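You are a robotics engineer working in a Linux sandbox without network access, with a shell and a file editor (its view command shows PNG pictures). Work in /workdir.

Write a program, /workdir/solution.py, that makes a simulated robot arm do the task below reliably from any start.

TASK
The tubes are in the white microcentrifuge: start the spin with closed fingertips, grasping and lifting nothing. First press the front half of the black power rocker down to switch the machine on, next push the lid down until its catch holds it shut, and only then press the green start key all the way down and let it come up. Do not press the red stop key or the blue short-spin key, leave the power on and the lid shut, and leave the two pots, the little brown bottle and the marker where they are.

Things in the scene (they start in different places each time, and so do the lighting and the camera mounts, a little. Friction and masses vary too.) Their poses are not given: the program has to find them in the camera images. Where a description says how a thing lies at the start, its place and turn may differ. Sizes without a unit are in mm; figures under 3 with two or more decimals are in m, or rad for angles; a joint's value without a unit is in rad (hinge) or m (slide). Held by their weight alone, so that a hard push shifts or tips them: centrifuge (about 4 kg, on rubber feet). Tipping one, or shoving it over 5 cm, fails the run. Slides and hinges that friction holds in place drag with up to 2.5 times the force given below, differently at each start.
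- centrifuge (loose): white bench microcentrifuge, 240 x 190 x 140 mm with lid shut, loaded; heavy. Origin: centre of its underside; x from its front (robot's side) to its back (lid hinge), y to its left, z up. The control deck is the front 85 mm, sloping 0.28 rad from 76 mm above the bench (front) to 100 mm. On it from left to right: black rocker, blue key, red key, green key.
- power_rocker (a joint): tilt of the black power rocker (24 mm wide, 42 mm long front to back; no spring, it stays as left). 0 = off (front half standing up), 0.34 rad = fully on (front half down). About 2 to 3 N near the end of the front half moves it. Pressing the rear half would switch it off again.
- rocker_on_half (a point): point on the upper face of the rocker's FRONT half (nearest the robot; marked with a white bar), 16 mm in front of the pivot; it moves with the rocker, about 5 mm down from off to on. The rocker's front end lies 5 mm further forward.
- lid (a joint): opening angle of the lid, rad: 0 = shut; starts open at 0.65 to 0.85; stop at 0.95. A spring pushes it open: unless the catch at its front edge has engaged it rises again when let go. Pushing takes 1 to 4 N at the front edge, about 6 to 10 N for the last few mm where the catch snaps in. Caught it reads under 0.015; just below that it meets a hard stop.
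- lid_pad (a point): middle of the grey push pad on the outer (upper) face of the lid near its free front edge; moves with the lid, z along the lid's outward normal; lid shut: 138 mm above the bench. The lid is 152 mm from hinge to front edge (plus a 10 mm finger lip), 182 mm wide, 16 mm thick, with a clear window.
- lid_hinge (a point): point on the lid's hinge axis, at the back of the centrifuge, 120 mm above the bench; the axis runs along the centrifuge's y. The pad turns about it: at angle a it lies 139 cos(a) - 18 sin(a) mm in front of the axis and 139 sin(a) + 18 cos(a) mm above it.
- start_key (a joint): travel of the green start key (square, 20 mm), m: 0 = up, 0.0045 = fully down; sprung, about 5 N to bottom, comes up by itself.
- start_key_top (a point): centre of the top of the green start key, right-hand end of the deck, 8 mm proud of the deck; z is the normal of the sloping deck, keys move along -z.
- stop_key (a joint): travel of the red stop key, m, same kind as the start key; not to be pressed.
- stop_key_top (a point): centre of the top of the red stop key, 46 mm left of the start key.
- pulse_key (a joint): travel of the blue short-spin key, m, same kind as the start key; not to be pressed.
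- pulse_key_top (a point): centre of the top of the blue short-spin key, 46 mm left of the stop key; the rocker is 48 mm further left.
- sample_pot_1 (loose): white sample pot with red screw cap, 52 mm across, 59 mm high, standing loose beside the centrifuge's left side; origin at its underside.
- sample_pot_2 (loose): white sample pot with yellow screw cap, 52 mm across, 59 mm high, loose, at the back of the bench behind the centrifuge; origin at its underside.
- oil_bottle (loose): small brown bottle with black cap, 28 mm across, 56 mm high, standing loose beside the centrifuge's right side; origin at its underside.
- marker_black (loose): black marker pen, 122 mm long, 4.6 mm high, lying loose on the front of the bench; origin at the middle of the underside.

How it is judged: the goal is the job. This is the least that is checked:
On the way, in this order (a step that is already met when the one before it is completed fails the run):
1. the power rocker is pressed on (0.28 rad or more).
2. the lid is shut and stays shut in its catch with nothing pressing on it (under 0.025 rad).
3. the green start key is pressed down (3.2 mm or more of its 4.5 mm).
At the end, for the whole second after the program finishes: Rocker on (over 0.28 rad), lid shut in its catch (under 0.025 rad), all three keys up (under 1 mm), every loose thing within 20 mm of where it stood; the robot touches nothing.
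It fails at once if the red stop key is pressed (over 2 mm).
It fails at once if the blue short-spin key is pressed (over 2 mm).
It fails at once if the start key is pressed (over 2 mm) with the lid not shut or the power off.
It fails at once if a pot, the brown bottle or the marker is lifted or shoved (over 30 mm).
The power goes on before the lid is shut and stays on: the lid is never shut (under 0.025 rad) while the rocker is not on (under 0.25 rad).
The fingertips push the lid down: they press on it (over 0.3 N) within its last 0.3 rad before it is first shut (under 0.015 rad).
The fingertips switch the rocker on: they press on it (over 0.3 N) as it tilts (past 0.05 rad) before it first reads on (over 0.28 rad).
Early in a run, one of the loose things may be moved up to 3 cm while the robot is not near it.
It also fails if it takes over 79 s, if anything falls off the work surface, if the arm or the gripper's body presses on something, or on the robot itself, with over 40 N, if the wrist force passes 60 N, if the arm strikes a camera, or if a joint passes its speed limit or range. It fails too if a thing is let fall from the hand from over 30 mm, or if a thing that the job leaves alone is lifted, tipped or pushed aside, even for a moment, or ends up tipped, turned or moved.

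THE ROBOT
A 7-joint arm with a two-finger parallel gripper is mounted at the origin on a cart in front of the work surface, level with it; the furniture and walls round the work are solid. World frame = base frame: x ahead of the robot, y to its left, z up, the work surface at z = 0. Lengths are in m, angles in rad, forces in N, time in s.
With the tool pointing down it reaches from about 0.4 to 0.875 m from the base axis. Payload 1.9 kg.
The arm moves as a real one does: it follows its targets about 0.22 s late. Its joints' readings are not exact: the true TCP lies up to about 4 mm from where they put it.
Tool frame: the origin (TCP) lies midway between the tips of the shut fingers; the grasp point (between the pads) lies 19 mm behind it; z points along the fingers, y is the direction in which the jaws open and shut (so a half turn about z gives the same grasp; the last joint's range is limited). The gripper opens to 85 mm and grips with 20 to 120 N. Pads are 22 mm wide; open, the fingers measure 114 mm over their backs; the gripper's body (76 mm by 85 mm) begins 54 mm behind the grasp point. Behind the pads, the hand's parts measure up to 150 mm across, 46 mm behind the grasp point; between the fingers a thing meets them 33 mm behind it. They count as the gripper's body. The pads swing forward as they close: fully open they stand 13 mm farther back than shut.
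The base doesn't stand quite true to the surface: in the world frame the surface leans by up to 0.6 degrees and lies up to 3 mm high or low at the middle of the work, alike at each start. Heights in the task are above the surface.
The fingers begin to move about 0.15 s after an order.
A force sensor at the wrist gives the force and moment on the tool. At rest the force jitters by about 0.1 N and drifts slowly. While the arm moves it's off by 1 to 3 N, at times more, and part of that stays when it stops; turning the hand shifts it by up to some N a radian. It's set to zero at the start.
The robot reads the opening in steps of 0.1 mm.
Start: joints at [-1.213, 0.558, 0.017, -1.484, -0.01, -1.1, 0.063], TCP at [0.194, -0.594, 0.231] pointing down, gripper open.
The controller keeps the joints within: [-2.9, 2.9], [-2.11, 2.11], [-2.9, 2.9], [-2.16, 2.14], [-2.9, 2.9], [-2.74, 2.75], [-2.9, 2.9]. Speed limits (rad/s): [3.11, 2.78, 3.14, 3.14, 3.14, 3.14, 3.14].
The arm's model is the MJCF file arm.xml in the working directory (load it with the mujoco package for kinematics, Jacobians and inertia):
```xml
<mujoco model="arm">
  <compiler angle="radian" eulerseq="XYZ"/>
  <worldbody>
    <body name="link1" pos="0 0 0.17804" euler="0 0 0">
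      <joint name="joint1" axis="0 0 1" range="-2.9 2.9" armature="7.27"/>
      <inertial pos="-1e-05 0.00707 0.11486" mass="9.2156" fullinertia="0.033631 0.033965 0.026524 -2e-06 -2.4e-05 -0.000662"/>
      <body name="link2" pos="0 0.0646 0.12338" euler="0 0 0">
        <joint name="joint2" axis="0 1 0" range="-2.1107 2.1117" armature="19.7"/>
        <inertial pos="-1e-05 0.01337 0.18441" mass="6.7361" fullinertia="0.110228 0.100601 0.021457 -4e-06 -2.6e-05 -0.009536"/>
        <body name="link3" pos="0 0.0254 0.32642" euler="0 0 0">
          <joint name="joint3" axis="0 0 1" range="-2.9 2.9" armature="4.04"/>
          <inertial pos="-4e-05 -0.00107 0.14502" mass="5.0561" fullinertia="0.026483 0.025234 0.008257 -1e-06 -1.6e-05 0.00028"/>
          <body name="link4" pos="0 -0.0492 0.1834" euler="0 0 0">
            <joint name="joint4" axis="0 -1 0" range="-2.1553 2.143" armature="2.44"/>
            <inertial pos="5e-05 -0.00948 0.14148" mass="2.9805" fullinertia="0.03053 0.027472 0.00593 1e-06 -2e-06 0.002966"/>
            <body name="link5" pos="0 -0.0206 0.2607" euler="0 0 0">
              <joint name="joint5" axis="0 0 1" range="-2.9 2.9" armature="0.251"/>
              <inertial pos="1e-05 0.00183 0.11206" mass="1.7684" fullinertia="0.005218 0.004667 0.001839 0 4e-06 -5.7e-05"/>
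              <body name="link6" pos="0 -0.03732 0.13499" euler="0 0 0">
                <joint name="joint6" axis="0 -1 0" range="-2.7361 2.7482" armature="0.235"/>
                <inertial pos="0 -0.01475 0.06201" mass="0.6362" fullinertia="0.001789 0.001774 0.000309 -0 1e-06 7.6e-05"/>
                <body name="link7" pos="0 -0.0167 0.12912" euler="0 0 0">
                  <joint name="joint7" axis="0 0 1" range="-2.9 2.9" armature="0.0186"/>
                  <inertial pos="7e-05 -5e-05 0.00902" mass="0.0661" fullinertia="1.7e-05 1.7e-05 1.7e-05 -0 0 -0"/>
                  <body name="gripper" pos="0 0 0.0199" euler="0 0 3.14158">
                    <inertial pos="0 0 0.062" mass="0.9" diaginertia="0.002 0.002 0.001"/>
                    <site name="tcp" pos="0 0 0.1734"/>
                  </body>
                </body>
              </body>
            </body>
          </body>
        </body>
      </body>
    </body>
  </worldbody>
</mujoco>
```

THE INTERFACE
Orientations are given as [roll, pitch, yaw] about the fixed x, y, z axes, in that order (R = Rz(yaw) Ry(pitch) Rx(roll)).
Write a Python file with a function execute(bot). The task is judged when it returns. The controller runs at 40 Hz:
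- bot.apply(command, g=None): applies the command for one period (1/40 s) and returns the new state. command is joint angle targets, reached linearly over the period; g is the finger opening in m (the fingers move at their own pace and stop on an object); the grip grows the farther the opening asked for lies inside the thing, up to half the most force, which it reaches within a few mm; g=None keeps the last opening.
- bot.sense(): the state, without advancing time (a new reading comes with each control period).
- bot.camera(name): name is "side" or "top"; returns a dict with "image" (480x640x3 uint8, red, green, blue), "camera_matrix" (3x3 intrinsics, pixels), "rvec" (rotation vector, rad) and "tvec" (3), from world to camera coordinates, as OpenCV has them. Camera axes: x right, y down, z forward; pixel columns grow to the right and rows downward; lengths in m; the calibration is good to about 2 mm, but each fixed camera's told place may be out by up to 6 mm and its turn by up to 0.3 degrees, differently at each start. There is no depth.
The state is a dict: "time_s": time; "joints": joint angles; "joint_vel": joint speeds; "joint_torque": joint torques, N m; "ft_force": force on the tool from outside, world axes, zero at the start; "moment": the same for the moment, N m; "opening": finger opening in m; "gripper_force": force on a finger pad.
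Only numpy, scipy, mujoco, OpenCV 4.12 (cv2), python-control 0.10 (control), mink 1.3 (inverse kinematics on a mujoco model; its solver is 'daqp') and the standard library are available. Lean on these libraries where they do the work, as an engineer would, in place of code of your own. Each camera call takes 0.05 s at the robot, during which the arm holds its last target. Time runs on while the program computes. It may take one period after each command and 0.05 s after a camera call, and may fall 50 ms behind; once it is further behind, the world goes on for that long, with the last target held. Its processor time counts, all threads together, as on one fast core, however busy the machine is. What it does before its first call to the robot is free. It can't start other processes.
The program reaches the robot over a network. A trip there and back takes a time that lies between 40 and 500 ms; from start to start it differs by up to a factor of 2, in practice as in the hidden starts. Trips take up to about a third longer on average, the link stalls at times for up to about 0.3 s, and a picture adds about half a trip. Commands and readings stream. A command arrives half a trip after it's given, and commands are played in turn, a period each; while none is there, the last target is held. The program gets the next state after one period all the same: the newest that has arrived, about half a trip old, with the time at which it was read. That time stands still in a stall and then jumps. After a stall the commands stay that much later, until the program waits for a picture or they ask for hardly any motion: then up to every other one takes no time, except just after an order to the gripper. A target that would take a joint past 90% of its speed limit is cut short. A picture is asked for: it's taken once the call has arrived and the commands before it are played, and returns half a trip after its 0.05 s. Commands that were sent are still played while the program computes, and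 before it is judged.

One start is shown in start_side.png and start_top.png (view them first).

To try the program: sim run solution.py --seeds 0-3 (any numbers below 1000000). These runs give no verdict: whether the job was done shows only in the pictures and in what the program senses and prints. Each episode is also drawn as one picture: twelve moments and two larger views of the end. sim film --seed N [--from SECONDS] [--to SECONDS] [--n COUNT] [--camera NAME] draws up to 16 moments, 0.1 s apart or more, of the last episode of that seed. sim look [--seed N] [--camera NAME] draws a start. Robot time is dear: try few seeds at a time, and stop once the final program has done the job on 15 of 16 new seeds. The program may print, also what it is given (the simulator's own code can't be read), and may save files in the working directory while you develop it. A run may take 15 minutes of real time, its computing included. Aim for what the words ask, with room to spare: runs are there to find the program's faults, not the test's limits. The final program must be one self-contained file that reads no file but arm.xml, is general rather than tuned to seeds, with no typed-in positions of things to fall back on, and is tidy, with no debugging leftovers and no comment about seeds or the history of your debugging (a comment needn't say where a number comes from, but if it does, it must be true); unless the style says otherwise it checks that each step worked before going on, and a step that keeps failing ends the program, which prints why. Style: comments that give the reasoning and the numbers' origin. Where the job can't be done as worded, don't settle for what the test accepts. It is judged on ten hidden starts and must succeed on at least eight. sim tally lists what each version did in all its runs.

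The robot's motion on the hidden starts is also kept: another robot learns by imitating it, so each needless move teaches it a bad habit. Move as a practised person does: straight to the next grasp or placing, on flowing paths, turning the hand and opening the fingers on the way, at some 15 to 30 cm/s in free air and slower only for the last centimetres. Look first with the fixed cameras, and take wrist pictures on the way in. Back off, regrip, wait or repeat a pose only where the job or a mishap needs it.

View /workdir/start_side.png

View /workdir/start_top.png

```bash
cd /workdir; ls -la; sim --help; sim run --help; sim look --help; sim film --help; nproc
```

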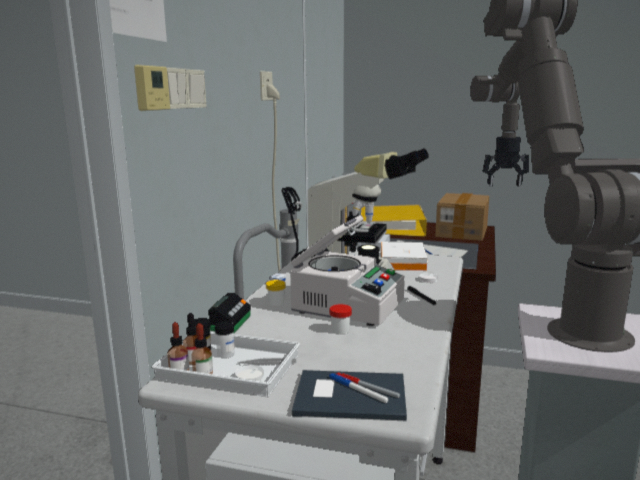

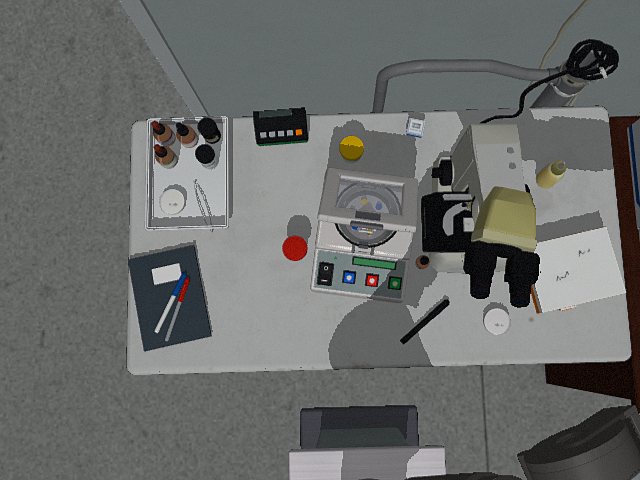

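```text
total 936
drwxr-xr-x  3 agent agent   4096 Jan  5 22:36 .
drwxr-xr-x 23 root  root    4096 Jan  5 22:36 ..
-rw-r--r--  1 agent agent   2421 Jan  1  1970 arm.xml
drwxr-xr-x  2 agent agent   4096 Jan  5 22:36 pics
-rw-r--r--  1 agent agent 425140 Jan  1  1970 start_side.png
-rw-r--r--  1 agent agent 514479 Jan  1  1970 start_top.png
usage: sim [-h] {run,look,film,tally} ...

positional arguments:
  {run,look,film,tally}

options:
  -h, --help            show this help message and exit
usage: sim run [-h] [--seeds SEEDS] [--film] program

positional arguments:
  program

options:
  -h, --help     show this help message and exit
  --seeds SEEDS
  --film
usage: sim look [-h] [--seed SEED] [--camera CAMERA]

options:
  -h, --help       show this help message and exit
  --seed SEED
  --camera CAMERA
usage: sim film [-h] [--seed SEED] [--from START] [--to STOP] [--n N]
                [--camera CAMERA]

options:
  -h, --help       show this help message and exit
  --seed SEED
  --from START
  --to STOP
  --n N
  --camera CAMERA
4
```

```bash
cd /workdir; mkdir -p data; cat > grab.py <<'E'
import pickle,time,numpy as np
def execute(bot):
    s=bot.sense(); t=bot.camera("top"); s1=bot.sense(); d=bot.camera("side"); s2=bot.sense()
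    n="data/g_%d.pkl"%(abs(int(t['tvec'][0]*1e7)))
    pickle.dump(dict(top=t,side=d,s=s),open(n,'wb'))
    print(n,s,s1['time_s'],s2['time_s'])
    for c in (t,d): print({k:v for k,v in c.items() if k!='image'})
E
time sim run grab.py --seeds 0-5; ls data pics
```

```text
seed 0: ran (2.15 s)
  peaks (forces smoothed over 0.04 s; joint_speed as a share of its limit): {'wrist_N': 0.03, 'joint_speed': 0.0}
  printed:
    data/g_701006.pkl {'time_s': 0.0, 'joints': array([-1.2128092 ,  0.55887454,  0.01742454, -1.48482101, -0.01020636,
           -1.09964091,  0.06262927]), 'joint_vel': array([-0.00231475, -0.00099885, -0.00185696, -0.00028235,  0.00101816,
            0.00384257,  0.0004924 ]), 'joint_torque': array([-2.28202565e-01, -5.06635073e+01, -2.48373783e+00,  1.50134675e+01,
           -7.32964222e-01,  3.20392878e-03,  1.46398797e-02]), 'ft_force': array([0., 0., 0.]), 'moment': array([-0.00268271, -0.00173528, -0.00403522]), 'gripper_force': 0.0, 'opening': 0.08544500000000001} 0.2667 0.7167
    {'camera_matrix': array([[688.08224477,   0.        , 333.56359238],
           [  0.        , 688.08224477, 229.64603174],
           [  0.        ,   0.        ,   1.        ]]), 'rvec': array([ 2.12909676, -2.12345067,  0.1946038 ]), 'tvec': array([0.07010067, 0.61481606, 1.36129016])}
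    {'camera_matrix': array([[542.49705011,   0.        , 332.59433403],
           [  0.        , 542.49705011, 247.12160234],
           [  0.        ,   0.        ,   1.        ]]), 'rvec': array([ 0.29905604, -2.38179822,  1.75100655]), 'tvec': array([0.57158546, 0.17043785, 1.2752855 ])}
seed 1: ran (1.89 s)
  peaks (forces smoothed over 0.04 s; joint_speed as a share of its limit): {'wrist_N': 0.03, 'joint_speed': 0.0}
  printed:
    data/g_651884.pkl {'time_s': 0.0, 'joints': array([-1.21279037,  0.55889179,  0.01739829, -1.48483975, -0.01020104,
           -1.09959113,  0.06259207]), 'joint_vel': array([-0.00197767, -0.00014279,  0.0025409 ,  0.00171179,  0.00130751,
            0.00209286,  0.0011528 ]), 'joint_torque': array([-2.26068577e-01, -5.06476284e+01, -2.47610426e+00,  1.50323696e+01,
           -7.18819502e-01,  9.30253771e-03,  1.43912588e-02]), 'ft_force': array([0., 0., 0.]), 'moment': array([ 0.00398199, -0.00911062,  0.00269547]), 'gripper_force': 0.0, 'opening': 0.08544500000000001} 0.225 0.4833
    {'camera_matrix': array([[688.08224477,   0.        , 333.56359238],
           [  0.        , 688.08224477, 229.64603174],
           [  0.        ,   0.        ,   1.        ]]), 'rvec': array([ 2.1206511 , -2.1612104 ,  0.17286351]), 'tvec': array([0.06518845, 0.57900564, 1.37183033])}
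    {'camera_matrix': array([[542.49705011,   0.        , 332.59433403],
           [  0.        , 542.49705011, 247.12160234],
           [  0.        ,   0.        ,   1.        ]]), 'rvec': array([ 0.28807756, -2.41449455,  1.73726908]), 'tvec': array([0.5665337 , 0.16544819, 1.2966314 ])}
seed 2: ran (2.04 s)
  peaks (forces smoothed over 0.04 s; joint_speed as a share of its limit): {'wrist_N': 0.03, 'joint_speed': 0.0}
  printed:
    data/g_778885.pkl {'time_s': 0.0, 'joints': array([-1.21276504,  0.55889243,  0.0174104 , -1.48482277, -0.01022152,
           -1.09957603,  0.06260461]), 'joint_vel': array([ 0.00142729,  0.00077691,  0.0014335 , -0.00196284,  0.00102296,
            0.00091669,  0.00044025]), 'joint_torque': array([-2.28489026e-01, -5.06622034e+01, -2.49983653e+00,  1.50132943e+01,
           -7.28614028e-01,  4.28160692e-03, -2.53565795e-03]), 'ft_force': array([0., 0., 0.]), 'moment': array([ 0.00100285,  0.00523194, -0.00284951]), 'gripper_force': 0.0, 'opening': 0.08544500000000001} 0.2917 0.6333
    {'camera_matrix': array([[688.08224477,   0.        , 333.56359238],
           [  0.        , 688.08224477, 229.64603174],
           [  0.        ,   0.        ,   1.        ]]), 'rvec': array([ 2.09346451, -2.15693854,  0.18159256]), 'tvec': array([0.07788858, 0.5967819 , 1.39022294])}
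    {'camera_matrix': array([[542.49705011,   0.        , 332.59433403],
           [  0.        , 542.49705011, 247.12160234],
           [  0.        ,   0.        ,   1.        ]]), 'rvec': array([ 0.29300091, -2.38768511,  1.72993981]), 'tvec': array([0.60165   , 0.16779938, 1.27420901])}
seed 3: ran (2.15 s)
  peaks (forces smoothed over 0.04 s; joint_speed as a share of its limit): {'wrist_N': 0.03, 'joint_speed': 0.0}
  printed:
    data/g_672198.pkl {'time_s': 0.0, 'joints': array([-1.21278329,  0.55888905,  0.0173916 , -1.4848249 , -0.01017571,
           -1.09960104,  0.06261055]), 'joint_vel': array([ 2.24059883e-04,  1.23185433e-03, -4.02807772e-04, -1.42614192e-03,
           -9.38201612e-05, -1.05939320e-03,  1.39647756e-04]), 'joint_torque': array([-2.12367807e-01, -5.06554226e+01, -2.49154633e+00,  1.49987929e+01,
           -7.29026851e-01,  1.34981172e-02,  1.77052526e-02]), 'ft_force': array([0., 0., 0.]), 'moment': array([-0.00265019, -0.00368424, -0.00563385]), 'gripper_force': 0.0, 'opening': 0.08544500000000001} 0.3167 0.7083
    {'camera_matrix': array([[688.08224477,   0.        , 333.56359238],
           [  0.        , 688.08224477, 229.64603174],
           [  0.        ,   0.        ,   1.        ]]), 'rvec': array([ 2.11932827, -2.1467583 ,  0.17027765]), 'tvec': array([0.06721987, 0.59442074, 1.39031736])}
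    {'camera_matrix': array([[542.49705011,   0.        , 332.59433403],
           [  0.        , 542.49705011, 247.12160234],
           [  0.        ,   0.        ,   1.        ]]), 'rvec': array([ 0.37068494, -2.40085069,  1.7433749 ]), 'tvec': array([0.57881406, 0.19026767, 1.27315592])}
seed 4: ran (2.26 s)
  peaks (forces smoothed over 0.04 s; joint_speed as a share of its limit): {'wrist_N': 0.03, 'joint_speed': 0.0}
  printed:
    data/g_689554.pkl {'time_s': 0.0, 'joints': array([-1.21278594,  0.55889258,  0.01740508, -1.48480981, -0.01019711,
           -1.09960233,  0.0625697 ]), 'joint_vel': array([-0.00067611, -0.00106782, -0.00100616,  0.00026129,  0.00079026,
           -0.00011859,  0.00013367]), 'joint_torque': array([-2.22790608e-01, -5.06750543e+01, -2.49734899e+00,  1.50162063e+01,
           -7.36250358e-01,  2.51858517e-02, -6.38231875e-03]), 'ft_force': array([0., 0., 0.]), 'moment': array([ 0.01046441, -0.00751597,  0.01123758]), 'gripper_force': 0.0, 'opening': 0.08544500000000001} 0.3417 0.8417
    {'camera_matrix': array([[688.08224477,   0.        , 333.56359238],
           [  0.        , 688.08224477, 229.64603174],
           [  0.        ,   0.        ,   1.        ]]), 'rvec': array([ 2.09237754, -2.16129567,  0.20106476]), 'tvec': array([0.06895547, 0.61565979, 1.35247199])}
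    {'camera_matrix': array([[542.49705011,   0.        , 332.59433403],
           [  0.        , 542.49705011, 247.12160234],
           [  0.        ,   0.        ,   1.        ]]), 'rvec': array([ 0.36048655, -2.39384928,  1.75799917]), 'tvec': array([0.58059986, 0.20886911, 1.28343472])}
seed 5: ran (2.24 s)
  peaks (forces smoothed over 0.04 s; joint_speed as a share of its limit): {'wrist_N': 0.03, 'joint_speed': 0.0}
  printed:
    data/g_677881.pkl {'time_s': 0.0, 'joints': array([-1.21278188,  0.55887262,  0.01740019, -1.48485361, -0.01019354,
           -1.09962598,  0.062564  ]), 'joint_vel': array([-0.00114026, -0.00208751,  0.00075305, -0.00031828,  0.00092224,
           -0.00256412, -0.0012028 ]), 'joint_torque': array([-2.16167560e-01, -5.06789110e+01, -2.48279573e+00,  1.49914839e+01,
           -7.39115743e-01,  3.38108603e-04,  2.11198175e-02]), 'ft_force': array([0., 0., 0.]), 'moment': array([-0.00088436,  0.00236716,  0.00379458]), 'gripper_force': 0.0, 'opening': 0.08544500000000001} 0.425 0.8333
    {'camera_matrix': array([[688.08224477,   0.        , 333.56359238],
           [  0.        , 688.08224477, 229.64603174],
           [  0.        ,   0.        ,   1.        ]]), 'rvec': array([ 2.10140237, -2.14327238,  0.20244925]), 'tvec': array([0.06778812, 0.60418174, 1.38299608])}
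    {'camera_matrix': array([[542.49705011,   0.        , 332.59433403],
           [  0.        , 542.49705011, 247.12160234],
           [  0.        ,   0.        ,   1.        ]]), 'rvec': array([ 0.27566826, -2.40464529,  1.73277507]), 'tvec': array([0.58290477, 0.15254256, 1.27687803])}
6 run
data:
g_651884.pkl
g_672198.pkl
g_677881.pkl
g_689554.pkl
g_701006.pkl
g_778885.pkl

pics:

real	0m10.324s
user	0m0.023s
sys	0m0.004s
```

```bash
cd /workdir; i=0; for n in 701006 651884 778885 672198 689554 677881; do mv data/g_$n.pkl data/s$i.pkl; i=$((i+1)); done
cat > v.py <<'E'
import pickle,cv2,numpy as np
T=[];S=[]
for i in range(6):
    d=pickle.load(open(f'data/s{i}.pkl','rb'))
    for c in('top','side'):
        R=cv2.Rodrigues(d[c]['rvec'])[0];print(c,-R.T@d[c]['tvec'])
    T.append(cv2.resize(d['top']['image'][120:350,270:560,::-1],None,fx=2.2,fy=2.2,interpolation=cv2.INTER_CUBIC))
    S.append(cv2.resize(d['side']['image'][140:350,240:450,::-1],None,fx=3,fy=3,interpolation=cv2.INTER_CUBIC))
for n,L in(('T',T),('S',S)): cv2.imwrite(f'data/{n}.png',np.vstack([np.hstack(L[:3]),np.hstack(L[3:])]))
d=pickle.load(open(f'data/s0.pkl','rb'))
cv2.imwrite('data/z.png',np.hstack([cv2.resize(d['top']['image'][160:310,300:430,::-1],None,fx=7,fy=7,interpolation=cv2.INTER_CUBIC),cv2.resize(d['side']['image'][190:340,280:410,::-1],None,fx=7,fy=7,interpolation=cv2.INTER_CUBIC)]))
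E
python3 v.py; ls . pics
```

View /workdir/data/T.png

View /workdir/data/S.png

View /workdir/data/z.png

```text
top [0.3580135  0.07208221 1.4500532 ]
side [0.23862427 1.27359292 0.55057392]
top [0.35780711 0.06139871 1.44555173]
side [0.25611667 1.27854778 0.57385219]
top [0.34396747 0.05382857 1.47435544]
side [0.26121472 1.27350289 0.56895097]
top [0.35923733 0.05341043 1.46933072]
side [0.23818029 1.27105146 0.56555446]
top [0.36001033 0.05961081 1.44215513]
side [0.2451317  1.27981733 0.57437379]
top [0.33431355 0.05974799 1.4720644 ]
side [0.26712707 1.26837609 0.55975881]
.:
arm.xml
data
grab.py
pics
start_side.png
start_top.png
v.py

pics:
```

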